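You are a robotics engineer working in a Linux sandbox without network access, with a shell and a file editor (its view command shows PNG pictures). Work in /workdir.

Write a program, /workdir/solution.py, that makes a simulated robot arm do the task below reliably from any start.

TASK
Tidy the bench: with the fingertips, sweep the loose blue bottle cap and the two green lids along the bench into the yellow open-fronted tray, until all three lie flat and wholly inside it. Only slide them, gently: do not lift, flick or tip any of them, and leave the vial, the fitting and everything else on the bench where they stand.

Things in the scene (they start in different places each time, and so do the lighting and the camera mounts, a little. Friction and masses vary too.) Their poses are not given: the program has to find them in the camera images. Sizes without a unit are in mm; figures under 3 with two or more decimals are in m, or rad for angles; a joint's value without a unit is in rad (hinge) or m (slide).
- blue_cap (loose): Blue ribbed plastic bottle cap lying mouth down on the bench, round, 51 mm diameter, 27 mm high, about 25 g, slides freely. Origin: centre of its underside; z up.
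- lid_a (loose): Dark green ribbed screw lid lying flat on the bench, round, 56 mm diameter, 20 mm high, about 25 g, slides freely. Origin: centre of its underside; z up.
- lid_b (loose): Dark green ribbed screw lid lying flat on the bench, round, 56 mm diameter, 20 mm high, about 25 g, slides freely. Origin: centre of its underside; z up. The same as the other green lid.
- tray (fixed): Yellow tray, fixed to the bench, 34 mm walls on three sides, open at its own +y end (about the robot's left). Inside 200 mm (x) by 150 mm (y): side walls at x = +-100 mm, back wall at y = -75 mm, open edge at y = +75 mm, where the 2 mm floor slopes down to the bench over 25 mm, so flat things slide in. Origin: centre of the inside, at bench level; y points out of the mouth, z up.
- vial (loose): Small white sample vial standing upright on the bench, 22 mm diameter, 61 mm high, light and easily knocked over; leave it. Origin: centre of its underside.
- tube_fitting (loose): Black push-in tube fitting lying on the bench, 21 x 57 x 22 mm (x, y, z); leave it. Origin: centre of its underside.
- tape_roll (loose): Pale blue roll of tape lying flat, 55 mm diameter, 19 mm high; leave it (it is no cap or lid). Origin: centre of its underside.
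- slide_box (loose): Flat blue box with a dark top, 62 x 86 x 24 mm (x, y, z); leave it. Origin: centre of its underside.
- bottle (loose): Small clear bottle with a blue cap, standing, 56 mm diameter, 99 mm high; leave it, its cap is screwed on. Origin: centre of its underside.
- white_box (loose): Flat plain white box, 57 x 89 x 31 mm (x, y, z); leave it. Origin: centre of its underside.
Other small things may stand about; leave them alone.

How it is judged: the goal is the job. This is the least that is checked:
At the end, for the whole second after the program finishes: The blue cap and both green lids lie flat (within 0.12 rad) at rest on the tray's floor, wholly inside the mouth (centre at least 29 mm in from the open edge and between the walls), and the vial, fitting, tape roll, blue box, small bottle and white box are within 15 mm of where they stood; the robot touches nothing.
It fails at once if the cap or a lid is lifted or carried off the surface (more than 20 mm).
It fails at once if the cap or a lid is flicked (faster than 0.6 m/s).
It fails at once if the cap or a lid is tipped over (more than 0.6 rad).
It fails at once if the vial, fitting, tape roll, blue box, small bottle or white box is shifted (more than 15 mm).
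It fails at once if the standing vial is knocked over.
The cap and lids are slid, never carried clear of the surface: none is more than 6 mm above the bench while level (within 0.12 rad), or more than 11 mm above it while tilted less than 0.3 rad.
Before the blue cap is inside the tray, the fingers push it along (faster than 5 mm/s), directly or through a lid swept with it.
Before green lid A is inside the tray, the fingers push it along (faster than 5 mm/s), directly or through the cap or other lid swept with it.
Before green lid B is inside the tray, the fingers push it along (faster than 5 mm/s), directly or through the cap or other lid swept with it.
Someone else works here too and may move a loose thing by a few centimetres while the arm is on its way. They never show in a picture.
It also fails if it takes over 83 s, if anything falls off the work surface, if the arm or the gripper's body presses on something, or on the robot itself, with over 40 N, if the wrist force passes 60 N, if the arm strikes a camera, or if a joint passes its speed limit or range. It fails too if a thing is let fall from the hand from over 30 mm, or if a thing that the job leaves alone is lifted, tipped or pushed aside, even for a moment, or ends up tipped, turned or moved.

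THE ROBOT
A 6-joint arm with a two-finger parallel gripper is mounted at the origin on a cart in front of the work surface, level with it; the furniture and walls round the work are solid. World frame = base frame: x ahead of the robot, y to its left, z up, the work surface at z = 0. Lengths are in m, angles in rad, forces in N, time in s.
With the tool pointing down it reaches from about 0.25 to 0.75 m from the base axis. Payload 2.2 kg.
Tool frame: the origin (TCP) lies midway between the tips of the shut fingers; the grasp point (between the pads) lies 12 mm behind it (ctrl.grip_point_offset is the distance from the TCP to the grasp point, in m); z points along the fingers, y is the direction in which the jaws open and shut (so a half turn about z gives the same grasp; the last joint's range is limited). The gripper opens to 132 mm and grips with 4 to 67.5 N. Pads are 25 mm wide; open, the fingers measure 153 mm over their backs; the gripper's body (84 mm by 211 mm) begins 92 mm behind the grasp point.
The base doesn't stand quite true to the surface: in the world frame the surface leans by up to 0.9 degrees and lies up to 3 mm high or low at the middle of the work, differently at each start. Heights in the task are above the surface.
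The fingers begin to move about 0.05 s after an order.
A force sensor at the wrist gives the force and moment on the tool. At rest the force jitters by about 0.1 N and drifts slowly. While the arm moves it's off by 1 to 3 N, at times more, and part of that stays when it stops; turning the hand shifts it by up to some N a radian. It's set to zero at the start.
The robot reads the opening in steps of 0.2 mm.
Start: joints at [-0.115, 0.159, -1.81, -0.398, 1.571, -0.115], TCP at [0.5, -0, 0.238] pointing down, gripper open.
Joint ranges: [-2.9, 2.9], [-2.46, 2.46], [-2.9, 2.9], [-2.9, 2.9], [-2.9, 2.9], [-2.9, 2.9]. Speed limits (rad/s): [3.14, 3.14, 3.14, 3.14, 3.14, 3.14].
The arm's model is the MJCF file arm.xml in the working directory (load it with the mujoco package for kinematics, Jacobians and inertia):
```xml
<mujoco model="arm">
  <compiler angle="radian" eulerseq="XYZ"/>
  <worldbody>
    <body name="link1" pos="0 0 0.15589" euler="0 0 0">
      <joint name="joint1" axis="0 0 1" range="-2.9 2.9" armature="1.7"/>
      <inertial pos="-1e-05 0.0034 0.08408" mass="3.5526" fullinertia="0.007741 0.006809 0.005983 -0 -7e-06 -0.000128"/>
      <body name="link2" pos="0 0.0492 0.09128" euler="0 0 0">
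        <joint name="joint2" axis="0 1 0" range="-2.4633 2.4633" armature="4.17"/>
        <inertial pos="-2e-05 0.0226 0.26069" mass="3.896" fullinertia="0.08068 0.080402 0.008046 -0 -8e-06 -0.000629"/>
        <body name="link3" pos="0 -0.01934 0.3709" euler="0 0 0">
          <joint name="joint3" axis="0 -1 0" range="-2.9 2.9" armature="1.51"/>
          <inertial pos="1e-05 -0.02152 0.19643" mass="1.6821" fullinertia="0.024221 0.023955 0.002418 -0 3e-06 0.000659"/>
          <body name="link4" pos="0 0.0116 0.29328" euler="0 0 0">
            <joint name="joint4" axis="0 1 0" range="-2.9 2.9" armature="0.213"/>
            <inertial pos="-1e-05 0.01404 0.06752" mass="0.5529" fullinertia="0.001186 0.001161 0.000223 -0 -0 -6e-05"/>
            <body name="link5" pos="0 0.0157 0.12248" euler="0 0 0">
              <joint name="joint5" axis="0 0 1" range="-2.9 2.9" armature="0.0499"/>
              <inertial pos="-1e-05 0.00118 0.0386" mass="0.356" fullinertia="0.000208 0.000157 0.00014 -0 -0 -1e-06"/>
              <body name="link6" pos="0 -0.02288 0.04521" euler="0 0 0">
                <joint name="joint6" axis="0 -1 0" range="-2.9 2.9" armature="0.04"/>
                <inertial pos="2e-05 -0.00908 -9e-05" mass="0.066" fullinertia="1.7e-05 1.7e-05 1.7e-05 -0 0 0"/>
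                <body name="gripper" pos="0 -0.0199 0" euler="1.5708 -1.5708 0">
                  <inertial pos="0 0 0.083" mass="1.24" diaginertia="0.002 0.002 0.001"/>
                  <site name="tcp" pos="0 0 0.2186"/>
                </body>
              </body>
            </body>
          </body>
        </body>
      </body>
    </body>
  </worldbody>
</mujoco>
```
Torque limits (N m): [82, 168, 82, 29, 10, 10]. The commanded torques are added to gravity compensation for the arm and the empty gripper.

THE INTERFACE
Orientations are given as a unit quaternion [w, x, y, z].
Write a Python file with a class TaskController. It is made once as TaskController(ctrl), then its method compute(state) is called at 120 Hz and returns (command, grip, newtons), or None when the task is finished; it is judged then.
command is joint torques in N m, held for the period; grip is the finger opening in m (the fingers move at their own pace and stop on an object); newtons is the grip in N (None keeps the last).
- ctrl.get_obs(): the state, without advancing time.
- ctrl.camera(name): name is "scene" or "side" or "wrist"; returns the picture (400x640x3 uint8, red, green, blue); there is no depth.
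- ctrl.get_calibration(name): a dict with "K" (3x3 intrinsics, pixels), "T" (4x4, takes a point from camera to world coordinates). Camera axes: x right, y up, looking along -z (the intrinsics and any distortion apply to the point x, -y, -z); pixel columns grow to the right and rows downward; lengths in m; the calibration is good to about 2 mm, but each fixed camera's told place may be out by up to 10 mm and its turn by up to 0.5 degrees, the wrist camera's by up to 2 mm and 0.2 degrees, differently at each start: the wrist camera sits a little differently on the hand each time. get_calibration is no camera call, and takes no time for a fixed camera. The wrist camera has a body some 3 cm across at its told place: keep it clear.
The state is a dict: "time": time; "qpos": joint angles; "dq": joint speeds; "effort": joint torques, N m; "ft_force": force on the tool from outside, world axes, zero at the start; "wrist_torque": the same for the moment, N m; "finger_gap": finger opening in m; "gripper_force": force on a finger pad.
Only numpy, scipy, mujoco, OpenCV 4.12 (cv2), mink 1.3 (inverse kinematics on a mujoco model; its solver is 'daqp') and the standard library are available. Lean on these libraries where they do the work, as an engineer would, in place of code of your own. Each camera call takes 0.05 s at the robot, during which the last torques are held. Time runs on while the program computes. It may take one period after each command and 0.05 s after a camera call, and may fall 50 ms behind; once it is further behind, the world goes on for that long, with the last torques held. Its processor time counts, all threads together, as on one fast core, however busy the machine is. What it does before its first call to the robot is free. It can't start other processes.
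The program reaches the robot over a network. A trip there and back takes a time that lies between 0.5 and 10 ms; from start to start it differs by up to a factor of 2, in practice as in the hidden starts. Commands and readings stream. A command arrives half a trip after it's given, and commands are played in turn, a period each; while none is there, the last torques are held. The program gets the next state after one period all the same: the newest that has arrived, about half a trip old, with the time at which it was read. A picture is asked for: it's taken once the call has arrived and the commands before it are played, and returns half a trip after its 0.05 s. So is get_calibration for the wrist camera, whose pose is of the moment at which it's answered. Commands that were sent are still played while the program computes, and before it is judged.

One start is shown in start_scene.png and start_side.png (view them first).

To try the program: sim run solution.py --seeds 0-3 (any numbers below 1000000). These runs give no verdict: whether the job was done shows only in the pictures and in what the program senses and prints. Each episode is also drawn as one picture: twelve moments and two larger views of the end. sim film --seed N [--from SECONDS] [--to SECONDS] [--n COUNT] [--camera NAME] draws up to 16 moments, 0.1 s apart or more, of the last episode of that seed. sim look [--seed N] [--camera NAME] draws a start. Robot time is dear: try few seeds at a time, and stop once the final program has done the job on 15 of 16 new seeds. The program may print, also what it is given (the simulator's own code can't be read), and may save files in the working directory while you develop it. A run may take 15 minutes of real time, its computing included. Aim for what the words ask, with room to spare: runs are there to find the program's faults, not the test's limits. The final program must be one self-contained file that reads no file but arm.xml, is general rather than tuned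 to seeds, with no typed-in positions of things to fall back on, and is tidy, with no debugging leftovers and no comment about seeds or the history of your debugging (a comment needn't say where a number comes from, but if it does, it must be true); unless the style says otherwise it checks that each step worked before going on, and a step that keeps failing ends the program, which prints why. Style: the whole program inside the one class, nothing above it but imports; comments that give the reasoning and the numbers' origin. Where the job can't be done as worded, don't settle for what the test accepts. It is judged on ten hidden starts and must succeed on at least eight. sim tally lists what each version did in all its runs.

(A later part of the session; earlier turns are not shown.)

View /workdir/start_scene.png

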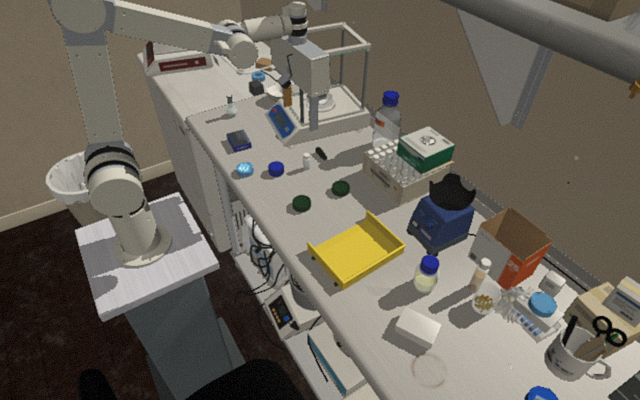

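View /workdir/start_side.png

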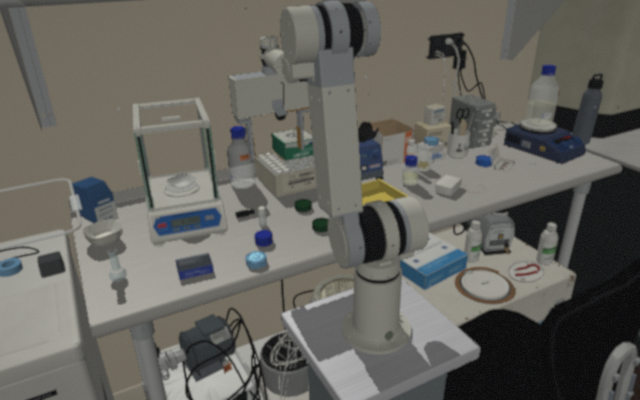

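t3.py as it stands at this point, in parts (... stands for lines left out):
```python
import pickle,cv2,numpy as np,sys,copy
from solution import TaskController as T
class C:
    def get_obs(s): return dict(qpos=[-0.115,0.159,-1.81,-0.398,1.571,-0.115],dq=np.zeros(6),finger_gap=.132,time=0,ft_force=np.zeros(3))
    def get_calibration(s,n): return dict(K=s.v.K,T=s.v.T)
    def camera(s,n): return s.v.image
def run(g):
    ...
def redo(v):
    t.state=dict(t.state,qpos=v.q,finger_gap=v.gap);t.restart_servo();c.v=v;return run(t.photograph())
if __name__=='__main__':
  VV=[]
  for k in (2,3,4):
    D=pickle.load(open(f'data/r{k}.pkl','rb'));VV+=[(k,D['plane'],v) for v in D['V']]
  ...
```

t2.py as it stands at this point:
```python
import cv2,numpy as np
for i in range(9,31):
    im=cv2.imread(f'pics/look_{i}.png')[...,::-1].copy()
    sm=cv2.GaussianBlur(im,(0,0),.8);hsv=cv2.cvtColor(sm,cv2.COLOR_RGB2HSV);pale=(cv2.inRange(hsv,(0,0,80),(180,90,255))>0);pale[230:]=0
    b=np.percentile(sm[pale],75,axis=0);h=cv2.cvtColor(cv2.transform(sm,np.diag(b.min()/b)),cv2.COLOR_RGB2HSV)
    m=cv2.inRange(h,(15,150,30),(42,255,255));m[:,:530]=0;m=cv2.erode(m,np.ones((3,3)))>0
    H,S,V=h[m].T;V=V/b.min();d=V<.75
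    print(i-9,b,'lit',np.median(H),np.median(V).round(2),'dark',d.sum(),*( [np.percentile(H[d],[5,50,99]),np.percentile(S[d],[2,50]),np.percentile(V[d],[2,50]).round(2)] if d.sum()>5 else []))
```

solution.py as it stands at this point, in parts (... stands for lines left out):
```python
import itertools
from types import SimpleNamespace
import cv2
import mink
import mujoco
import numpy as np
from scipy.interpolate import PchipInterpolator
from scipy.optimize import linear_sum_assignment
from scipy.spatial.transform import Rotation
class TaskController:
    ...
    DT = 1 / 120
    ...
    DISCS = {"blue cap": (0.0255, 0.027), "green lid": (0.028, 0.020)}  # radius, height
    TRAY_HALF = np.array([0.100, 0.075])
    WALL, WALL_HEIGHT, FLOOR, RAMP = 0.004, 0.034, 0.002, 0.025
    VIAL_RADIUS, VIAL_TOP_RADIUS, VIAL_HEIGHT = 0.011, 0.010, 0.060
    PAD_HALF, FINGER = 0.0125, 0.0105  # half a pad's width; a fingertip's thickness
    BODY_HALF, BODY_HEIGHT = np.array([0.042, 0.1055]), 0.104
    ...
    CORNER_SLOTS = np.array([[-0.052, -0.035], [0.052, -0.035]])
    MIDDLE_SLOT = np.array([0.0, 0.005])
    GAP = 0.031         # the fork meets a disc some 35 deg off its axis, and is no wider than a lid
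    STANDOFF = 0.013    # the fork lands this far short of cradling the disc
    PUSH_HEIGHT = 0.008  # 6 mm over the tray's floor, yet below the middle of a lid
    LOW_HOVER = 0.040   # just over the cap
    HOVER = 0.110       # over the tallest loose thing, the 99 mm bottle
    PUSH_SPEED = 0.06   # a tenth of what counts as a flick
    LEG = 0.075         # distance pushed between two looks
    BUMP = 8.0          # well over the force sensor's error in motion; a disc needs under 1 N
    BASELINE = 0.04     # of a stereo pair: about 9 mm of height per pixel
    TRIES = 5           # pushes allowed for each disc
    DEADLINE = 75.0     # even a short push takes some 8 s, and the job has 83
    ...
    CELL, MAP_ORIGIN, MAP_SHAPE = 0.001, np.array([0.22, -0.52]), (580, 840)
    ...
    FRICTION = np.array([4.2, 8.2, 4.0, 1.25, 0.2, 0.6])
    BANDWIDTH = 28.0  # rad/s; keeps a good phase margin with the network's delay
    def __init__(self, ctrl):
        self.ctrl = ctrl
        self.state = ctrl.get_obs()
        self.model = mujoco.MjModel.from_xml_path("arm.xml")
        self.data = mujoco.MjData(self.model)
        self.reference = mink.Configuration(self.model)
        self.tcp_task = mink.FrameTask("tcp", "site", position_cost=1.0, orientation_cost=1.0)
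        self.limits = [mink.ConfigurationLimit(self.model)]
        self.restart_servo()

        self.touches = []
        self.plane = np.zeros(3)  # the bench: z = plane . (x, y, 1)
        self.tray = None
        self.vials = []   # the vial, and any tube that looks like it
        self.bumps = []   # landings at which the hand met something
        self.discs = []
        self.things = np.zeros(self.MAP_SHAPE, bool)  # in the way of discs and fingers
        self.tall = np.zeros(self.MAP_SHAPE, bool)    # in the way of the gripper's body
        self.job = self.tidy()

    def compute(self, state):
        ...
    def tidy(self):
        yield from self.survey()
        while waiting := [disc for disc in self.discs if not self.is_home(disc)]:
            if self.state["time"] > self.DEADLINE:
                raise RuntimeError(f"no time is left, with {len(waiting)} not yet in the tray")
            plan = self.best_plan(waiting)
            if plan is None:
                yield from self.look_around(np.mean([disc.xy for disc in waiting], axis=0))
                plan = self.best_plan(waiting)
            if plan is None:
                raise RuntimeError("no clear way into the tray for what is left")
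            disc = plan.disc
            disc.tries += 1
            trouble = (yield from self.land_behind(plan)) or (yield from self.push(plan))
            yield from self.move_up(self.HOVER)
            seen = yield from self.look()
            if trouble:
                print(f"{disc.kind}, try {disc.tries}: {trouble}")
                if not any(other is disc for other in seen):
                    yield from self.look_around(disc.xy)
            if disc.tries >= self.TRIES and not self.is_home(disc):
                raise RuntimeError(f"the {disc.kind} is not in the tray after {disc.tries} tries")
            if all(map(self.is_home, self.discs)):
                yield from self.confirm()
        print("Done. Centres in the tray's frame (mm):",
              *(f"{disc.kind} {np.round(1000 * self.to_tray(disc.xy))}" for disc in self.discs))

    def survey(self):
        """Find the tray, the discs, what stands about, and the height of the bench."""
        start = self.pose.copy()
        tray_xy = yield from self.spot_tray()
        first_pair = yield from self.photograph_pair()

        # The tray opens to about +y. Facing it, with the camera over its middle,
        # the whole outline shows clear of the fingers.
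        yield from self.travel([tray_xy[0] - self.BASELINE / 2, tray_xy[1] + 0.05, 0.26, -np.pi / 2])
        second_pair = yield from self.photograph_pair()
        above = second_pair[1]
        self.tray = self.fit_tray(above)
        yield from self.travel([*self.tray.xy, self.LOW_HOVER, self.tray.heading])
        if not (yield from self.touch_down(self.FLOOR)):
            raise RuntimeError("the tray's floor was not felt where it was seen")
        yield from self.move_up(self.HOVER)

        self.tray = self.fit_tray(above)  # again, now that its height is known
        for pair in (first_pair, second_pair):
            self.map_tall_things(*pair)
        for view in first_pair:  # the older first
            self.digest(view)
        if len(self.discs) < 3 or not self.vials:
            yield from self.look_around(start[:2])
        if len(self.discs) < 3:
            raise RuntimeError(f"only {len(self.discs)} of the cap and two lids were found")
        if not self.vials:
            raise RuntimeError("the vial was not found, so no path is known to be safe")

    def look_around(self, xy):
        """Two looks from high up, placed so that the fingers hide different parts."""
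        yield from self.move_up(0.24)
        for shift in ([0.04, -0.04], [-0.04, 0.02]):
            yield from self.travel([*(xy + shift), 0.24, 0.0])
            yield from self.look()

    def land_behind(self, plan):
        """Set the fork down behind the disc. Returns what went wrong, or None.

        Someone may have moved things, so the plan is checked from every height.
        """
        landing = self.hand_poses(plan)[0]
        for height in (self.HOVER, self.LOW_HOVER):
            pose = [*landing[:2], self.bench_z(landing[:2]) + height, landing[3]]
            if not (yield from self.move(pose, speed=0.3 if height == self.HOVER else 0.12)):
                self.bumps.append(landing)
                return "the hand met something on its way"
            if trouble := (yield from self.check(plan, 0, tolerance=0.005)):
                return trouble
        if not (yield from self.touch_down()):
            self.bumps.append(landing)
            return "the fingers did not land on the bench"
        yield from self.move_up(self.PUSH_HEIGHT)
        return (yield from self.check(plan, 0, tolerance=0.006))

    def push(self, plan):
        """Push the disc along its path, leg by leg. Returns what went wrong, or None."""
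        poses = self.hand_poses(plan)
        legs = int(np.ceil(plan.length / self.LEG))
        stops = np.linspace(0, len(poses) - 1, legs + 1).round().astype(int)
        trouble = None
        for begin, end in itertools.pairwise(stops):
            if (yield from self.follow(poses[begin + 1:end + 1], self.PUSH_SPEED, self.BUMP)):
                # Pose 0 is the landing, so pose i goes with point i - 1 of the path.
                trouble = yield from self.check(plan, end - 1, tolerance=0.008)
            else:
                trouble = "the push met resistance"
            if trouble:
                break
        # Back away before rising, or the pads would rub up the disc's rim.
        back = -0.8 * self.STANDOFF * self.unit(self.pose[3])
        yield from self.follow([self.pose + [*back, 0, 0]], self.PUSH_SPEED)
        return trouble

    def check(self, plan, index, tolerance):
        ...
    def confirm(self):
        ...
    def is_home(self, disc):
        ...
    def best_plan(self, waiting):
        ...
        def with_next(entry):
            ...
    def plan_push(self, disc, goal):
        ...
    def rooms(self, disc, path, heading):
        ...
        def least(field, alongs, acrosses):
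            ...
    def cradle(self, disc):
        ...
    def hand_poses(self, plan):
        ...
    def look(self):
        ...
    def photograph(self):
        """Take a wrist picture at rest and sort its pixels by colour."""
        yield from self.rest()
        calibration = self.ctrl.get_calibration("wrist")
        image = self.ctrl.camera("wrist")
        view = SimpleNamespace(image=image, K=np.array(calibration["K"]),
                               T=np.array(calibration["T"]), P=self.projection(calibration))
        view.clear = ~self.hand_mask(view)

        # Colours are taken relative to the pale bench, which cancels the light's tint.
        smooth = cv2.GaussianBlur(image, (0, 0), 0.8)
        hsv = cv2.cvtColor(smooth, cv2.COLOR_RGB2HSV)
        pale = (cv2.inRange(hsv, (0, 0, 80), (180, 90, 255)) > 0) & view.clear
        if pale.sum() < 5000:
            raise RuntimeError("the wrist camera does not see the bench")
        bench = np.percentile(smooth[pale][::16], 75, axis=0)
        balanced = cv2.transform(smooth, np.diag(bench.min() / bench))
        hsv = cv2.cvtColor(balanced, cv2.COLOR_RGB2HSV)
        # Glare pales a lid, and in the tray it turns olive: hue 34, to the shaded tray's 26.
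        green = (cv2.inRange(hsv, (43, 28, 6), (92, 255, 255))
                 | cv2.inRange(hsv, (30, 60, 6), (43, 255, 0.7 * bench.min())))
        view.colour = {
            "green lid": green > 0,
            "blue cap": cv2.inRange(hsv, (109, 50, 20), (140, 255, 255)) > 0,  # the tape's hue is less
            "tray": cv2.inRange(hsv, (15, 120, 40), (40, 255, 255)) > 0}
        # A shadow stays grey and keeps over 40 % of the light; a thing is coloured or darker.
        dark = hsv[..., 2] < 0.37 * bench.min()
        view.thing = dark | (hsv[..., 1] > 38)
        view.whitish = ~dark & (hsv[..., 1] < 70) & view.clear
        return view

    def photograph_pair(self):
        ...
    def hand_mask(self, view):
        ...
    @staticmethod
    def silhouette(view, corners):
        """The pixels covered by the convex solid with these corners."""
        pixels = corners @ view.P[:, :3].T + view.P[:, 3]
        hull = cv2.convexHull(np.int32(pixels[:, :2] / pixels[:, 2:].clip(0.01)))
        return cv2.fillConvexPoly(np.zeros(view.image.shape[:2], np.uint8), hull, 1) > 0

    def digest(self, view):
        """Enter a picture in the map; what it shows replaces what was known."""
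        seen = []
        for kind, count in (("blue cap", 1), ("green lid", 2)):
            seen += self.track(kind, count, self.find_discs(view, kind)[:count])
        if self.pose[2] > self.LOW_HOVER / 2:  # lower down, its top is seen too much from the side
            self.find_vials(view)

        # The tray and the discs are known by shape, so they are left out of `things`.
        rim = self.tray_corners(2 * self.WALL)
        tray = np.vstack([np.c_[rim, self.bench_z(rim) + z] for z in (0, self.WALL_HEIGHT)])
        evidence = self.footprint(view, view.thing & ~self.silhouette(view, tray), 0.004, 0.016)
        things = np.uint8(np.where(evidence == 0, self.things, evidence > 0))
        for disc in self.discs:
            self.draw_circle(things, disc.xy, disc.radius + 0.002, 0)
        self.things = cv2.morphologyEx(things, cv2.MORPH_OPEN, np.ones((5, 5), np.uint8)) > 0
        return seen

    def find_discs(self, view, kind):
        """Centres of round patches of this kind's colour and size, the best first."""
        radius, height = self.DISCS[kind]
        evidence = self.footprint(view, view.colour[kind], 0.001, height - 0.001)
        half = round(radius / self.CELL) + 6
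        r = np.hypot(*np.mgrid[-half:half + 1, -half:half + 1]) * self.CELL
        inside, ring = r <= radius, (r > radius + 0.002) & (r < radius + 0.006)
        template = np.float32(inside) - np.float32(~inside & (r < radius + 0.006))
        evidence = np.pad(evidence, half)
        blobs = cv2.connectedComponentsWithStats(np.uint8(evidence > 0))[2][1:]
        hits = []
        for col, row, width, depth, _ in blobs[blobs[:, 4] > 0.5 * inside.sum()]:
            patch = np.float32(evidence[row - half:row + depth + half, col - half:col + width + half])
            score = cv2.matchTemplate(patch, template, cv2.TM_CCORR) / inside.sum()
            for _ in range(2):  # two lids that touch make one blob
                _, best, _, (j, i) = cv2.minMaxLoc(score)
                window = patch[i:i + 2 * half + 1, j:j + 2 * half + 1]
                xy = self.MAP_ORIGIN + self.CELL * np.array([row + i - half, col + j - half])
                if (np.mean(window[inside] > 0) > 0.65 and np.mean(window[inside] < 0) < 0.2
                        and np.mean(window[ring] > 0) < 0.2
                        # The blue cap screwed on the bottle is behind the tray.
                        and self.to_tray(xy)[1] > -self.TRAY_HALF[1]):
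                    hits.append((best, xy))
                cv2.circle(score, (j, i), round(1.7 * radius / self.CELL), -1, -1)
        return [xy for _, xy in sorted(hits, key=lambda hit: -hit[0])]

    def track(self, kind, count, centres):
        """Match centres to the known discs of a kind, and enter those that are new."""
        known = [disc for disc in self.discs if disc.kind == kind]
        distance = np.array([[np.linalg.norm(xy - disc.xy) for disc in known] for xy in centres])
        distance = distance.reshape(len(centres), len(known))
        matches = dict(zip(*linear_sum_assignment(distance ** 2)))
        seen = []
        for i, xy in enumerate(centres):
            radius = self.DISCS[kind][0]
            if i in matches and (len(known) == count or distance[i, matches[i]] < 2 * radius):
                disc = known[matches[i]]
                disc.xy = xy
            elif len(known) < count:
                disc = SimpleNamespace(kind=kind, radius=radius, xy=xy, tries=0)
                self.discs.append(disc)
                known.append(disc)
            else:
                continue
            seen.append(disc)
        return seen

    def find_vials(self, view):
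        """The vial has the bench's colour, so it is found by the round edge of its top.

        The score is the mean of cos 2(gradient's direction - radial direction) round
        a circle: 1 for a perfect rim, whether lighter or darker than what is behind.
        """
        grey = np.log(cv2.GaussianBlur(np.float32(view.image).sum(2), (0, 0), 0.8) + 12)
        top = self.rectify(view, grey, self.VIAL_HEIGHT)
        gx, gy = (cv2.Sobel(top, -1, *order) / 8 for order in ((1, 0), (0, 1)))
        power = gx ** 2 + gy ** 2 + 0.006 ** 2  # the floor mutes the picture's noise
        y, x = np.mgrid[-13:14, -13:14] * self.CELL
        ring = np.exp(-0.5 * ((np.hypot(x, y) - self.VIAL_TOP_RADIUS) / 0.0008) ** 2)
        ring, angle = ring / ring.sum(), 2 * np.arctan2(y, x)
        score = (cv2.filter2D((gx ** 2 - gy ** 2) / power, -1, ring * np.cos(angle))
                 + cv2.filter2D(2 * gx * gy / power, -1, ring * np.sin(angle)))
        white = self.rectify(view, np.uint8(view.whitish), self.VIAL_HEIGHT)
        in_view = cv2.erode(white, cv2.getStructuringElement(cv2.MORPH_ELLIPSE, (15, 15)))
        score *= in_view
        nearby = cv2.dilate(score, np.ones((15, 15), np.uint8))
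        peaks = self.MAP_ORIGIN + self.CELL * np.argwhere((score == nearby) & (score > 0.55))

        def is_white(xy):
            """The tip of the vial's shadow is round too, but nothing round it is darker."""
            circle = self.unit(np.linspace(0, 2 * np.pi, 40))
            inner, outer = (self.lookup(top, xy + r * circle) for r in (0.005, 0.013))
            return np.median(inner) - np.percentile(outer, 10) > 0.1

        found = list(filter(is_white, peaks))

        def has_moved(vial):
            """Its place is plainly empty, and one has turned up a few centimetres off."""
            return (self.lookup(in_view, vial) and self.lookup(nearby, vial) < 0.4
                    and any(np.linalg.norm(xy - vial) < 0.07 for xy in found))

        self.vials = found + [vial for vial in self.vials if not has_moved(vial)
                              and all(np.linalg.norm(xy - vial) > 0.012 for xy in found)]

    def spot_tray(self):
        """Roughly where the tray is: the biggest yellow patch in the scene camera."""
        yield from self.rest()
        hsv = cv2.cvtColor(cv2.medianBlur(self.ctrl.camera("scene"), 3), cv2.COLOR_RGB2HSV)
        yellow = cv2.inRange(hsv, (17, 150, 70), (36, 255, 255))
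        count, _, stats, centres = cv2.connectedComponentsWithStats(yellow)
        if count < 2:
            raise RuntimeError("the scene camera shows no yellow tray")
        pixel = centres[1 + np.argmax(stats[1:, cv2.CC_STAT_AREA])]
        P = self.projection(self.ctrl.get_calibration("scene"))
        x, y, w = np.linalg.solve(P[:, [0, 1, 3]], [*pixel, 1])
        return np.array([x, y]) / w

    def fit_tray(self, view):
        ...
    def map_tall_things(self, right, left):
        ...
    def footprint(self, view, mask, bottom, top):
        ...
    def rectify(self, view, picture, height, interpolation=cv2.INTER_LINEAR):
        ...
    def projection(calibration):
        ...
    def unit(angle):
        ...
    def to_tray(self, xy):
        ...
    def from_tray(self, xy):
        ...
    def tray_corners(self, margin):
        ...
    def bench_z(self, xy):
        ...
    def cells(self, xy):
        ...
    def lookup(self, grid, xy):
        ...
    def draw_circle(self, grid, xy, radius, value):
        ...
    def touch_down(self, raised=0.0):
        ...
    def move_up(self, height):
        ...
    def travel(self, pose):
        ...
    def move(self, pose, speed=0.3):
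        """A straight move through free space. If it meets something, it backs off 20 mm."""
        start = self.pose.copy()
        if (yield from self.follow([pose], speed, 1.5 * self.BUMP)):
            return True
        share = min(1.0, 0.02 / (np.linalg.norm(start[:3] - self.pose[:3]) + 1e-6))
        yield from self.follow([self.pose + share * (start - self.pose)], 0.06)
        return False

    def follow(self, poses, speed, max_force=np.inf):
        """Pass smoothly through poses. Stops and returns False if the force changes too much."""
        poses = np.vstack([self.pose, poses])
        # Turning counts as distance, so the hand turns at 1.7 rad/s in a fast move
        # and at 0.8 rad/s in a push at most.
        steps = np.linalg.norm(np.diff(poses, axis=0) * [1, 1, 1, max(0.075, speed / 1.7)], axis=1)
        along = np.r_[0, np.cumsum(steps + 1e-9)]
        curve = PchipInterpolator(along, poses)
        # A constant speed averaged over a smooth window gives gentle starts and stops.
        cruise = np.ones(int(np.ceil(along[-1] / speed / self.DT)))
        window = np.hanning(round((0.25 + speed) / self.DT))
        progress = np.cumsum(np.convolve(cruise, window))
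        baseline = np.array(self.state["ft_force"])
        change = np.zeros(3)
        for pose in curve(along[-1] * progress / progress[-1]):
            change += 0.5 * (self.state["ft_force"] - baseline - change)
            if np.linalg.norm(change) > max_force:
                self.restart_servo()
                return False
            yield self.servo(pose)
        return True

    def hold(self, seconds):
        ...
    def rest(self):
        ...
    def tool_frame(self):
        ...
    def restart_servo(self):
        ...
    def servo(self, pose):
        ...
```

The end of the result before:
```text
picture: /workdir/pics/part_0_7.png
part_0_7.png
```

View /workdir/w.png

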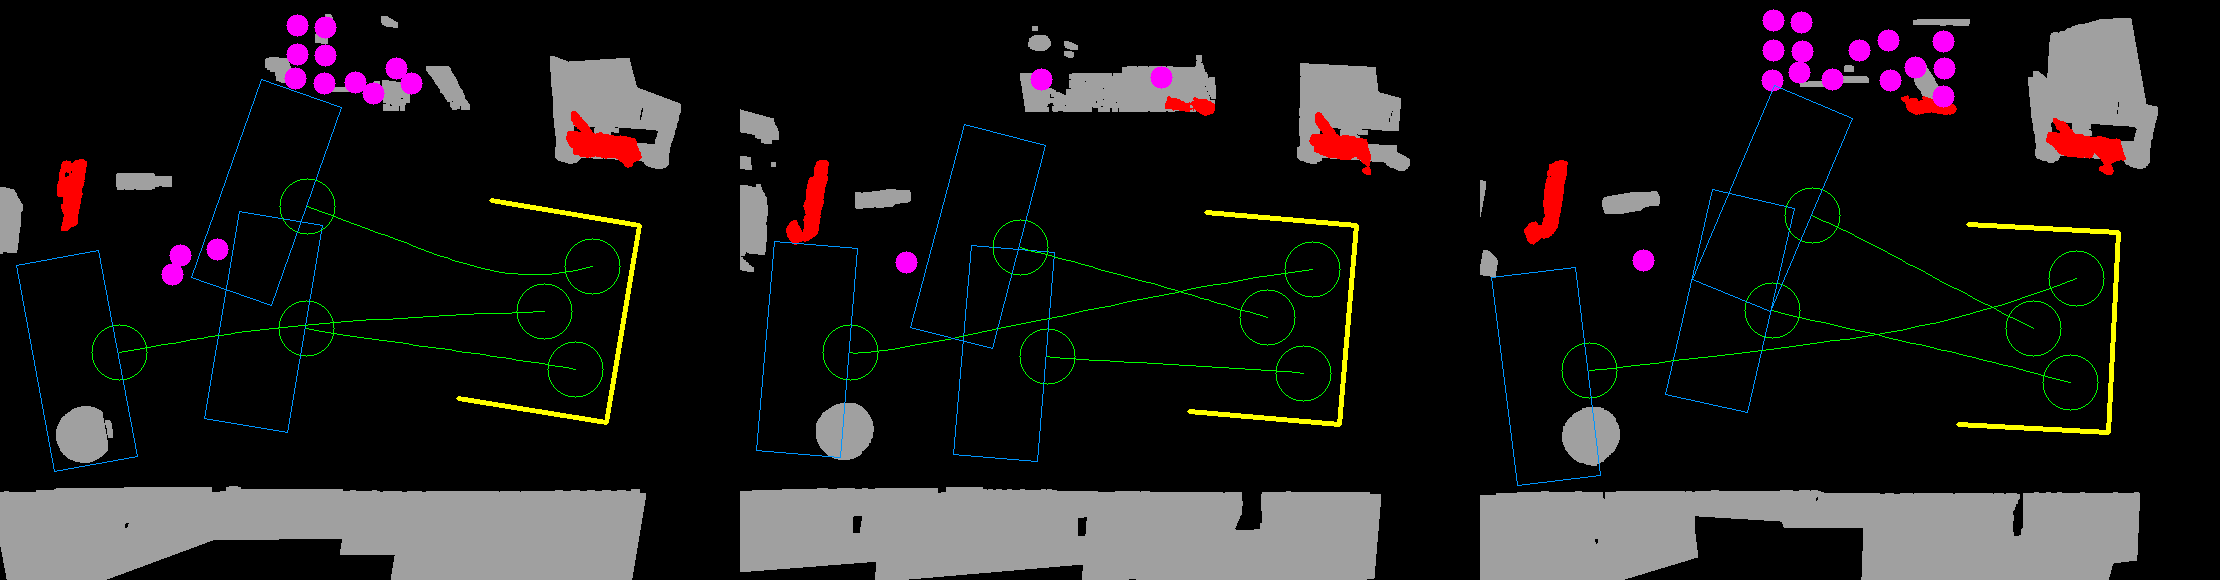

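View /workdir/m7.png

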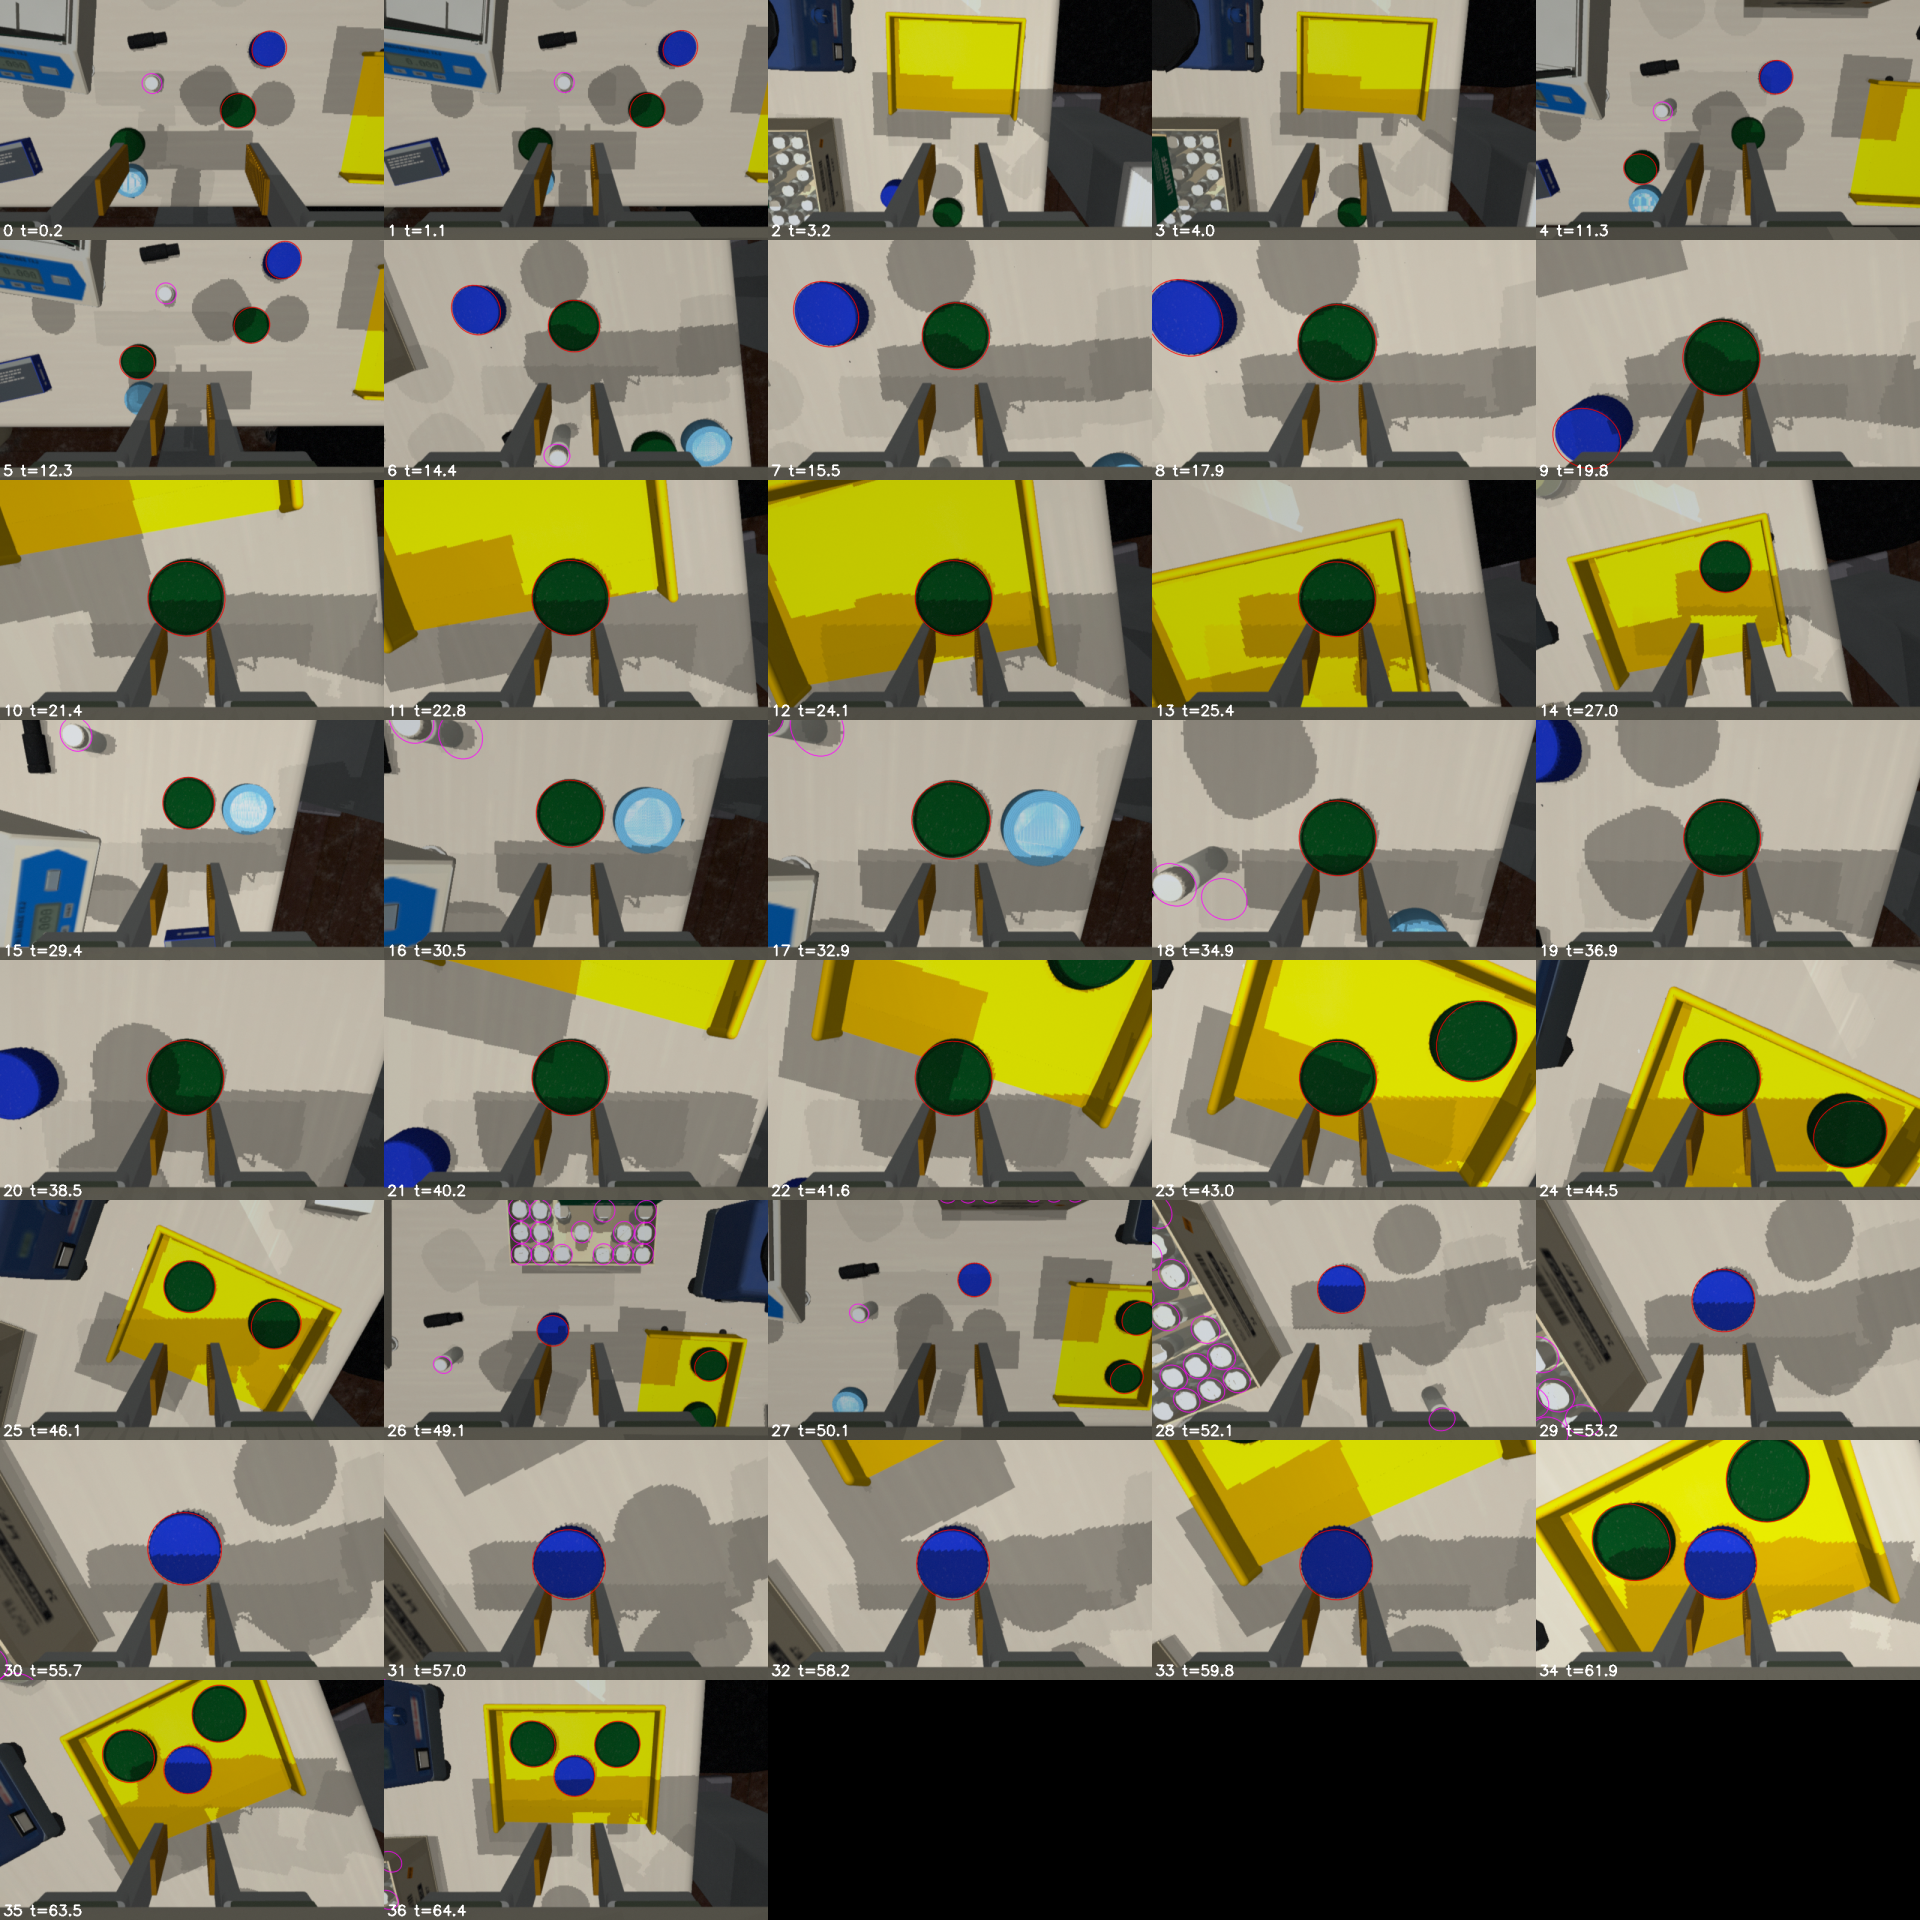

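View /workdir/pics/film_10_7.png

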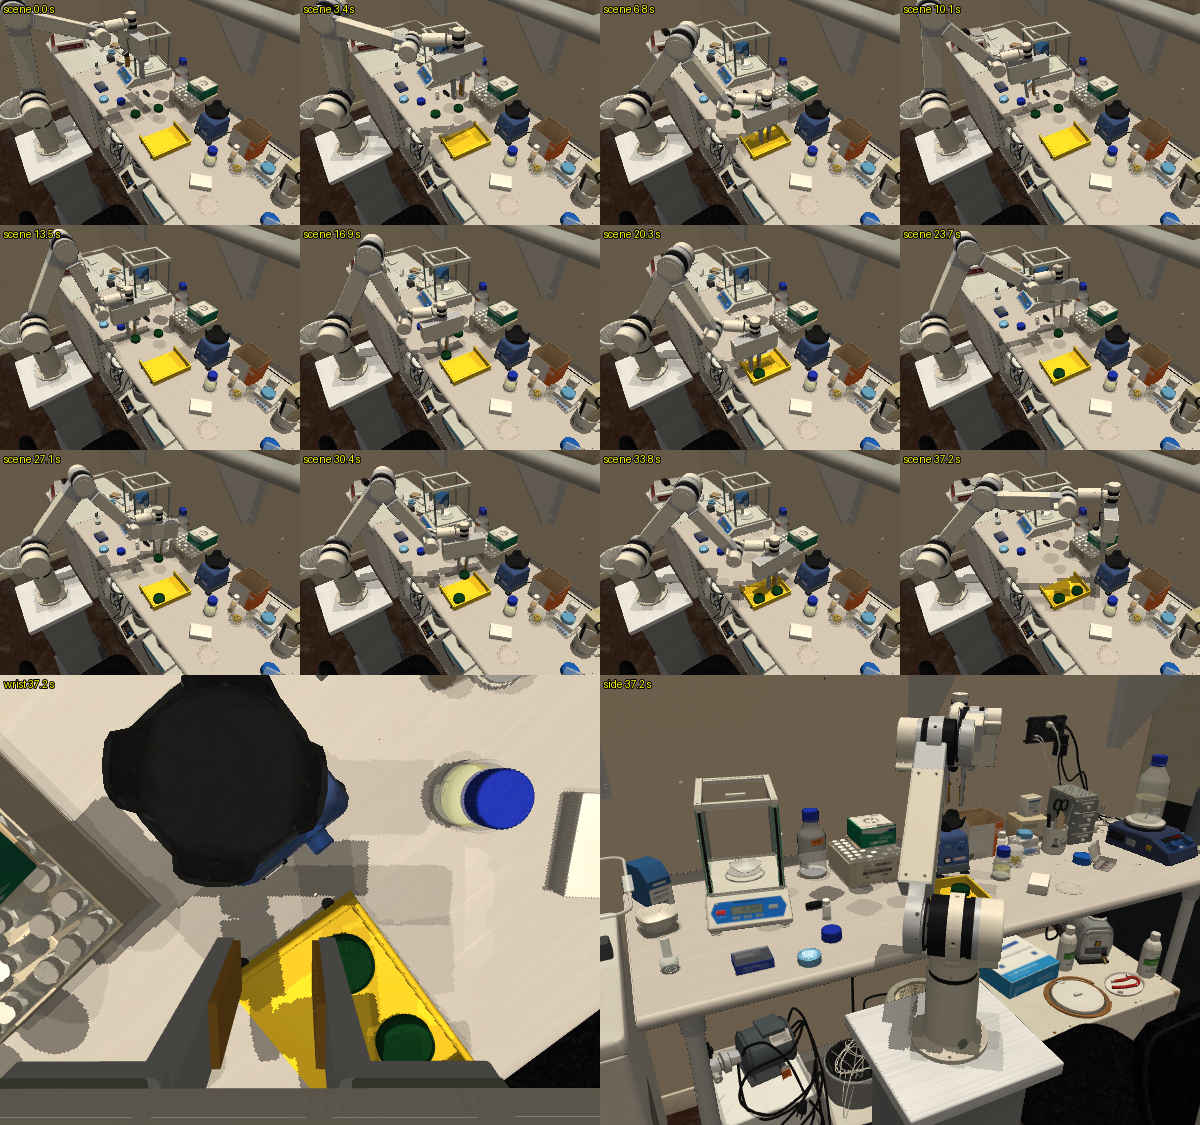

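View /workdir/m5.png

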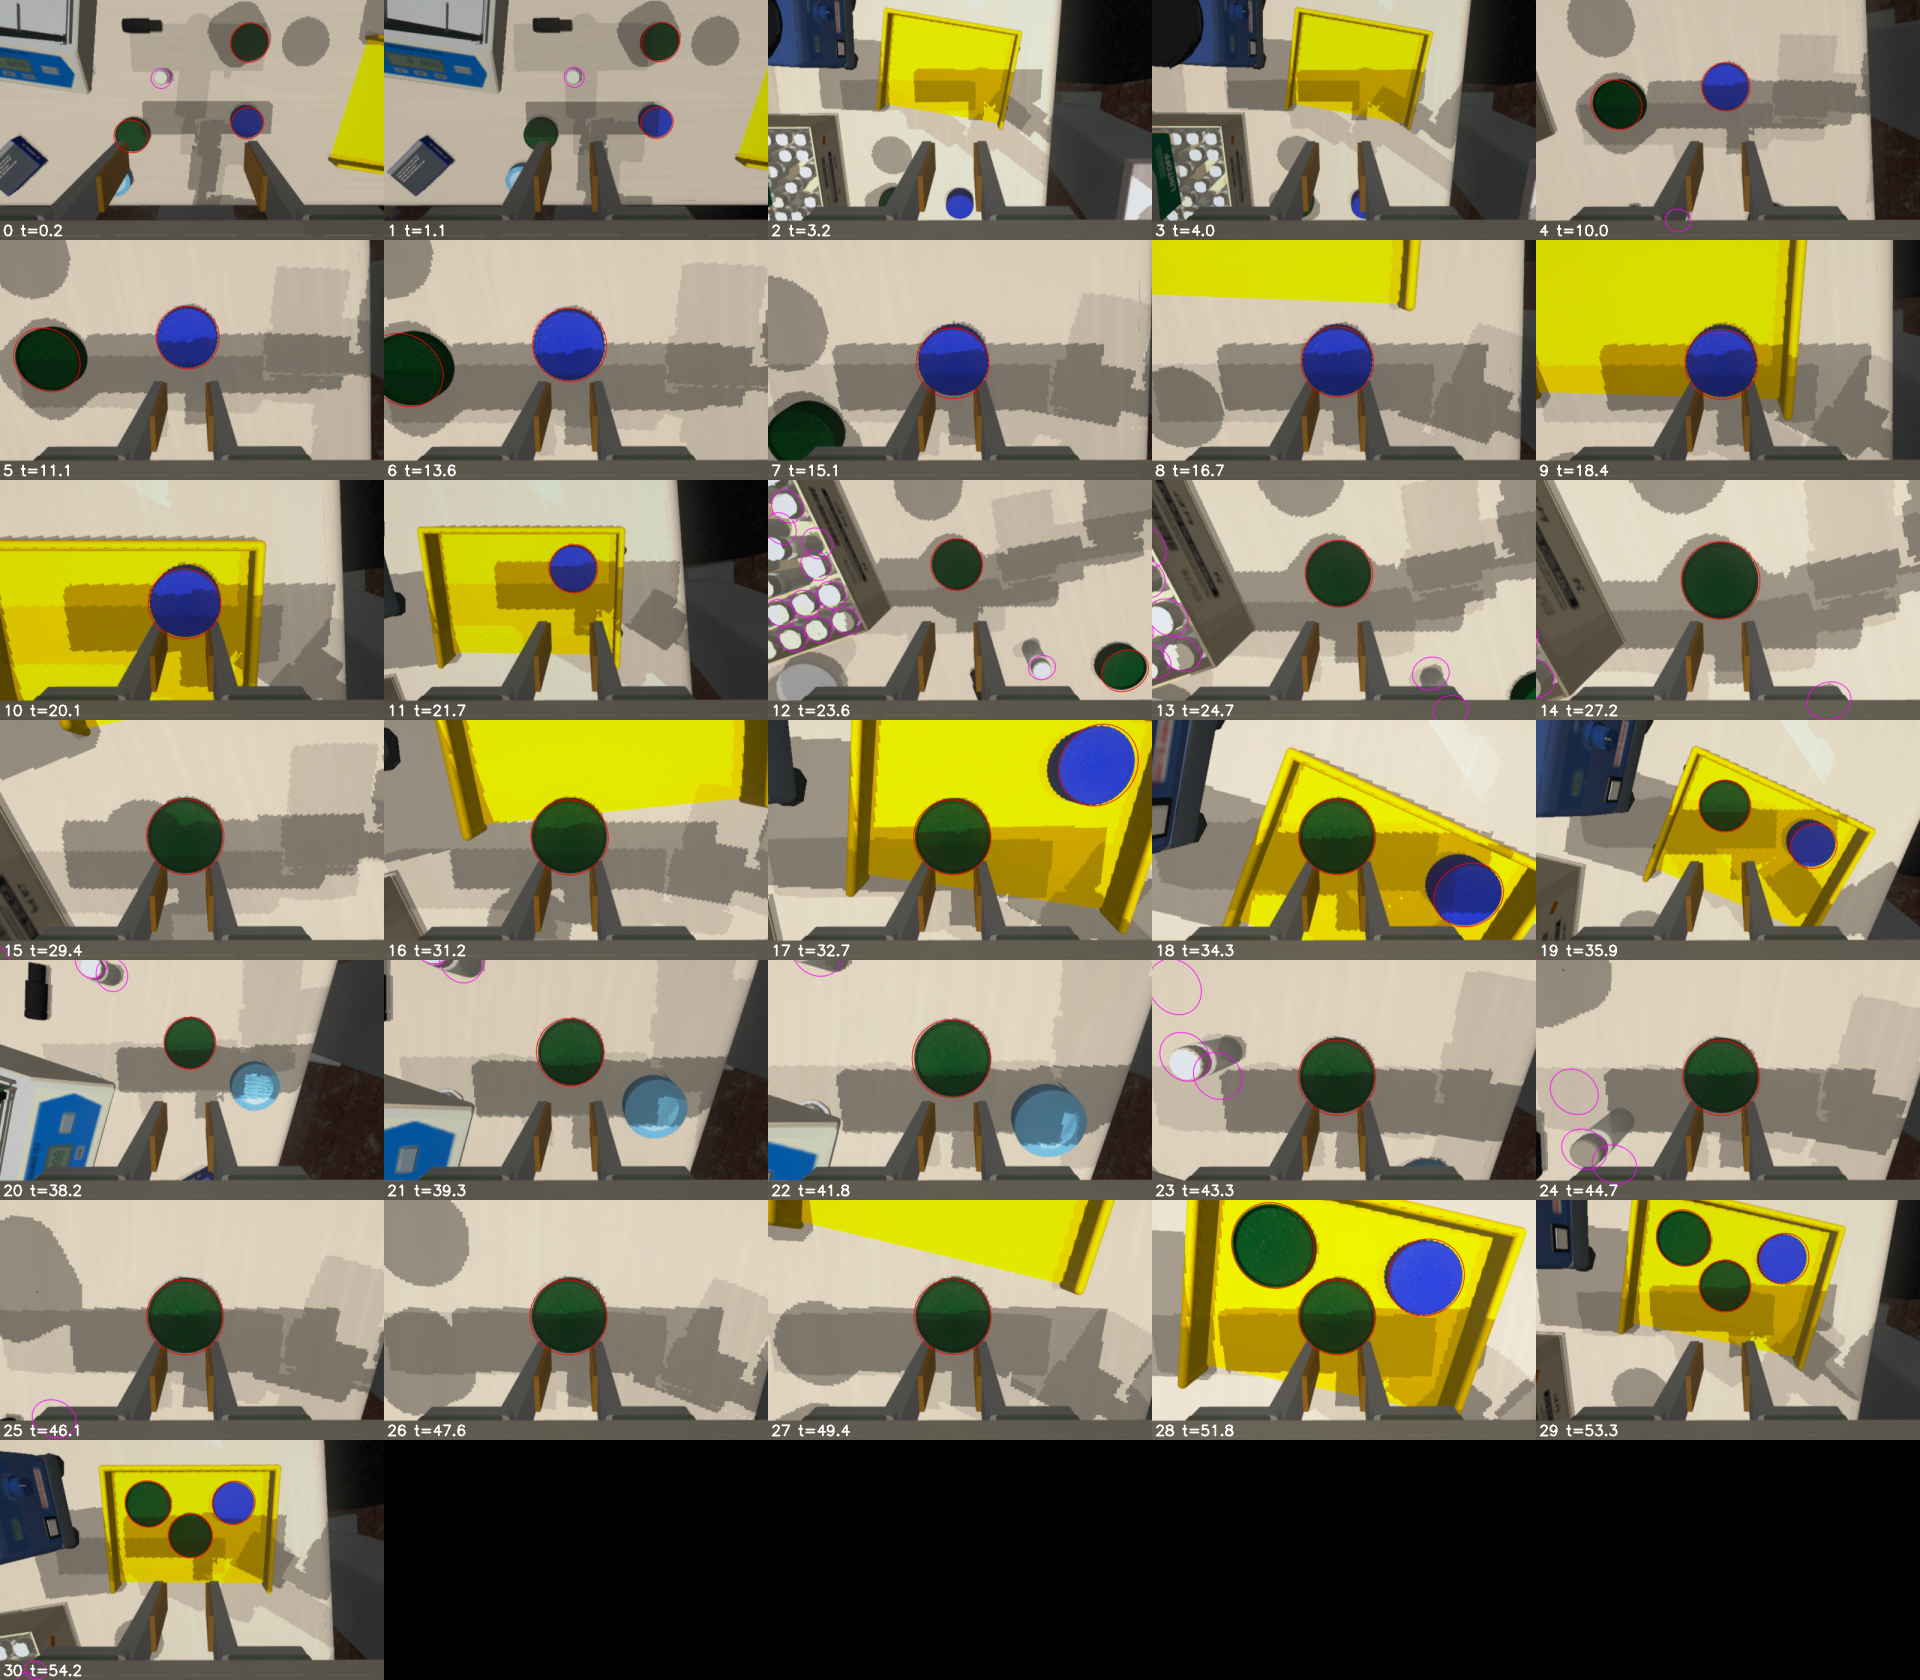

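```bash
cd /workdir; python - <<'E'
s=open('solution.py').read()
def rep(a,b):
    global s
    assert s.count(a)==1,(a,s.count(a)); s=s.replace(a,b)
def between(a,b,new):
    global s
    i=s.index(a); j=s.index(b,i); s=s[:i]+new+s[j:]
rep("        self.restart_servo()\n\n        self.touches","        self.restart_servo()\n        self.start = self.pose.copy()\n\n        self.touches")
rep("self.look_around(np.mean([disc.xy for disc in waiting], axis=0))","self.look_around()")
rep("self.look_around(disc.xy)","self.look_around()");rep("self.look_around(start[:2])","self.look_around()")
rep("        start = self.pose.copy()\n        tray_xy","        tray_xy")
rep('''        first_pair = yield from self.photograph_pair()
''','''        first_pair = yield from self.photograph_pair()
        yield from self.travel(self.start + self.NEAR_VIEW)
        near = yield from self.photograph()
''')
rep("        for view in first_pair:  # the older first","        for view in (*first_pair, near):  # the oldest first")
between("    def look_around","    def land_behind",'''    def look_around(self):
        """Two looks from high up, placed so that the fingers hide different parts.

        Both are close to the start: farther out, a shelf overhangs the bench.
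        """
        yield from self.move_up(self.start[2])
        for shift in ([0, -0.09, 0, 0], self.NEAR_VIEW):
            yield from self.travel(self.start + shift)
            yield from self.look()

''')
rep("    TRIES = 5 ","    NEAR_VIEW = np.array([-0.07, 0.03, 0, 0])  # from the start; shows what the fingers hid there\n    TRIES = 5 ")
between("    def digest(","    def find_discs",'''    def digest(self, view):
        """Enter a picture in the map; what it shows replaces what was known."""
        seen = [disc for kind, count in (("blue cap", 1), ("green lid", 2))
                for disc in self.track(kind, count, self.find_discs(view, kind))]
        # From low down, things off to the side are seen too obliquely to be placed well.
        if view.height > 0.8 * self.LOW_HOVER:
            self.map_things(view)
        if view.height > 0.8 * self.HOVER:
            self.find_vials(view)
        return seen

    def map_things(self, view):
        """Mark whatever is coloured or dark, but for the tray and discs, whose shapes are known."""
        def covers(outline, height):
            return self.silhouette(view, np.vstack([np.c_[outline, self.bench_z(outline) + z]
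                                                    for z in (0, height)]))

        known = covers(self.tray_corners(2 * self.WALL), self.WALL_HEIGHT)
        for disc in self.discs:
            rim = disc.xy + (disc.radius + 0.010) * self.unit(np.linspace(0, 2 * np.pi, 16))
            colour = cv2.dilate(np.uint8(view.colour[disc.kind]), np.ones((5, 5), np.uint8)) > 0
            known |= covers(rim, self.DISCS[disc.kind][1]) & colour
        evidence = self.footprint(view, view.thing & ~known, 0.004, 0.016)
        things = np.uint8(np.where(evidence == 0, self.things, evidence > 0))
        for disc in self.discs:
            self.draw_circle(things, disc.xy, disc.radius + 0.002, 0)
        self.things = cv2.morphologyEx(things, cv2.MORPH_OPEN, np.ones((5, 5), np.uint8)) > 0

''')
rep("        view.clear = ~self.hand_mask(view)\n","        view.height = self.pose[2] - self.bench_z(self.pose[:2])\n        view.clear = ~self.hand_mask(view)\n")
between("                if (np.mean(window[inside] > 0)","                    hits.append",'''                # The bottle's blue cap and a blue mixer stand behind and beside the tray.
                x, y = self.to_tray(xy)
                in_play = y > (-self.TRAY_HALF[1] if abs(x) < self.TRAY_HALF[0] else 0.04)
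                if (np.mean(window[inside] > 0) > 0.65 and np.mean(window[inside] < 0) < 0.2
                        and np.mean(window[ring] > 0) < 0.2 and np.mean(window[ring] < 0) > 0.45
                        and in_play and np.linalg.norm(xy) < 0.72):
''')
between("        matches = dict(zip(","            elif len(known) < count",'''        # Between two looks a disc goes one leg of a push at most, or is moved a few centimetres.
        radius = self.DISCS[kind][0]
        farthest = 2 * self.LEG if len(known) == count else 2 * radius
        matches = dict(zip(*linear_sum_assignment(np.minimum(distance, farthest) ** 2)))
        seen = []
        for i, xy in enumerate(centres):
            if i in matches and distance[i, matches[i]] < farthest:
                disc = known[matches[i]]
                disc.xy = xy
''')
between("        in_view = cv2.erode(white","    def spot_tray",'''        clear = self.rectify(view, np.uint8(view.clear), self.VIAL_HEIGHT)
        in_view = cv2.erode(white, np.ones((11, 11), np.uint8)) & cv2.erode(clear, np.ones((27, 27), np.uint8))
        score *= in_view
        nearby = cv2.dilate(score, np.ones((15, 15), np.uint8))
        peaks = self.MAP_ORIGIN + self.CELL * np.argwhere((score == nearby) & (score > 0.55))

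        def is_white(xy):
            """The tip of the vial's shadow is round too, but nothing round it is darker."""
            circle = self.unit(np.linspace(0, 2 * np.pi, 40))
            inner, outer = (self.lookup(top, xy + r * circle) for r in (0.005, 0.013))
            return np.median(inner) - np.percentile(outer, 10) > 0.1

        for xy in sorted(filter(is_white, peaks), key=lambda xy: -self.lookup(score, xy)):
            # A find takes the place of a known vial that is right there, or that has
            # plainly left a place a few centimetres off.
            self.vials = [vial for vial in self.vials if np.linalg.norm(xy - vial) > (
                0.07 if self.lookup(in_view, vial) and self.lookup(nearby, vial) < 0.4 else 0.008)]
            # Close beside a vial that stays, a find is only its foot or its shoulder.
            if all(np.linalg.norm(xy - vial) > 0.04 for vial in self.vials):
                self.vials.append(xy)

''')
rep('''        stops = np.linspace(0, len(poses) - 1, legs + 1).round().astype(int)''','''        along = np.r_[0, np.cumsum(np.linalg.norm(np.diff(poses[:, :2], axis=0), axis=1))]
        stops = np.searchsorted(along, np.linspace(0, along[-1], legs + 1))''')
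open('solution.py','w').write(s)
E
cat > t5.py <<'E'
from t3 import *
# replay of all dumps
for k in sys.argv[1:]:
    D=pickle.load(open(f'data/r{k}.pkl','rb'));t.__init__(c);t.tray=D['tray'];t.plane=D['plane'];t.tall=D['tall']
    for n,v0 in enumerate(D['V']):
        if not hasattr(v0,'discs'):continue
        v=redo(v0);nv=len([x for x in t.vials if x[0]<.68]);s=t.digest(v)
        if len(s)!=len(v0.discs):print(k,n,'discs',len(s),len(v0.discs))
        V=[x.round(3) for x in t.vials if x[0]<.68]
        if len(V)!=nv:print(k,n,V)
        d=cv2.distanceTransform(np.uint8(~t.things),2,5)
        r=[round(t.lookup(d,x.xy)-x.radius*1e3) for x in t.discs]
        if min(r)<7:print(k,n,'near',r)
    print(k,'end',V)
v=copy.copy(D['V'][0]);v.gap=.132
for i in range(9,31):
    v.image=cv2.imread(f'pics/look_{i}.png')[...,::-1].copy();w=redo(v);t.plane=np.zeros(3);t.vials=[];t.find_vials(w)
    sm=cv2.GaussianBlur(v.image,(0,0),.8);pale=(cv2.inRange(cv2.cvtColor(sm,cv2.COLOR_RGB2HSV),(0,0,80),(180,90,255))>0)&w.clear;b=np.percentile(sm[pale],75,axis=0);h=cv2.cvtColor(cv2.transform(sm,np.diag(b.min()/b)),cv2.COLOR_RGB2HSV)
    f=h[25:95,185:290].reshape(-1,3);f=f[np.argsort(f[:,2])[:900]];sh=h[100:330,180:450][~cv2.dilate(np.uint8(w.thing|~w.clear),np.ones((9,9)))[100:330,180:450].astype(bool)]
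    print(i,len(t.vials),'fit V',(np.percentile(f[:,2],[50,95])/b.min()).round(2),'S',np.median(f[:,1]),'shadow',(np.percentile(sh[:,2],.5)/b.min()).round(2),np.percentile(sh[:,1],99.5))
E
python t5.py 2 3 4 5 6 7
```

```text
2 0 [array([0.537, 0.044])]
2 end [array([0.539, 0.043])]
3 0 [array([0.542, 0.053])]
3 end [array([0.539, 0.053])]
4 0 [array([0.54 , 0.046])]
4 end [array([0.54 , 0.048])]
5 0 [array([0.544, 0.043])]
5 end [array([0.544, 0.039])]
6 0 [array([0.543, 0.05 ])]
6 end [array([0.537, 0.053])]
7 0 [array([0.537, 0.056])]
7 35 [array([0.539, 0.056]), array([ 0.638, -0.366])]
7 end [array([0.539, 0.056]), array([ 0.638, -0.366])]
9 1 fit V [0.15 0.17] S 51.0 shadow 0.54 7.0
10 1 fit V [0.31 0.33] S 5.0 shadow 0.59 7.0
11 1 fit V [0.13 0.15] S 44.0 shadow 0.55 12.0
12 1 fit V [0.16 0.17] S 44.0 shadow 0.49 9.0
13 1 fit V [0.15 0.17] S 26.0 shadow 0.56 24.0
14 1 fit V [0.13 0.15] S 46.0 shadow 0.52 7.0
15 1 fit V [0.12 0.14] S 45.0 shadow 0.63 24.0
16 1 fit V [0.14 0.14] S 43.0 shadow 0.4 7.0
17 1 fit V [0.14 0.15] S 46.0 shadow 0.51 7.0
18 1 fit V [0.34 0.35] S 4.0 shadow 0.59 19.0
19 1 fit V [0.15 0.16] S 49.0 shadow 0.62 7.0
20 1 fit V [0.13 0.16] S 44.0 shadow 0.65 8.0
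21 1 fit V [0.11 0.14] S 46.0 shadow 0.61 24.0
22 1 fit V [0.26 0.26] S 11.0 shadow 0.52 8.0
23 1 fit V [0.2  0.21] S 8.0 shadow 0.57 6.0
24 1 fit V [0.27 0.27] S 6.0 shadow 0.6 5.0
25 1 fit V [0.23 0.25] S 12.0 shadow 0.48 6.0
26 1 fit V [0.14 0.16] S 53.0 shadow 0.6 5.0
27 1 fit V [0.15 0.16] S 46.0 shadow 0.51 8.0
28 1 fit V [0.18 0.23] S 28.0 shadow 0.39 30.0
29 1 fit V [0.27 0.27] S 7.0 shadow 0.55 6.0
30 1 fit V [0.08 0.13] S 46.0 shadow 0.56 25.0
```

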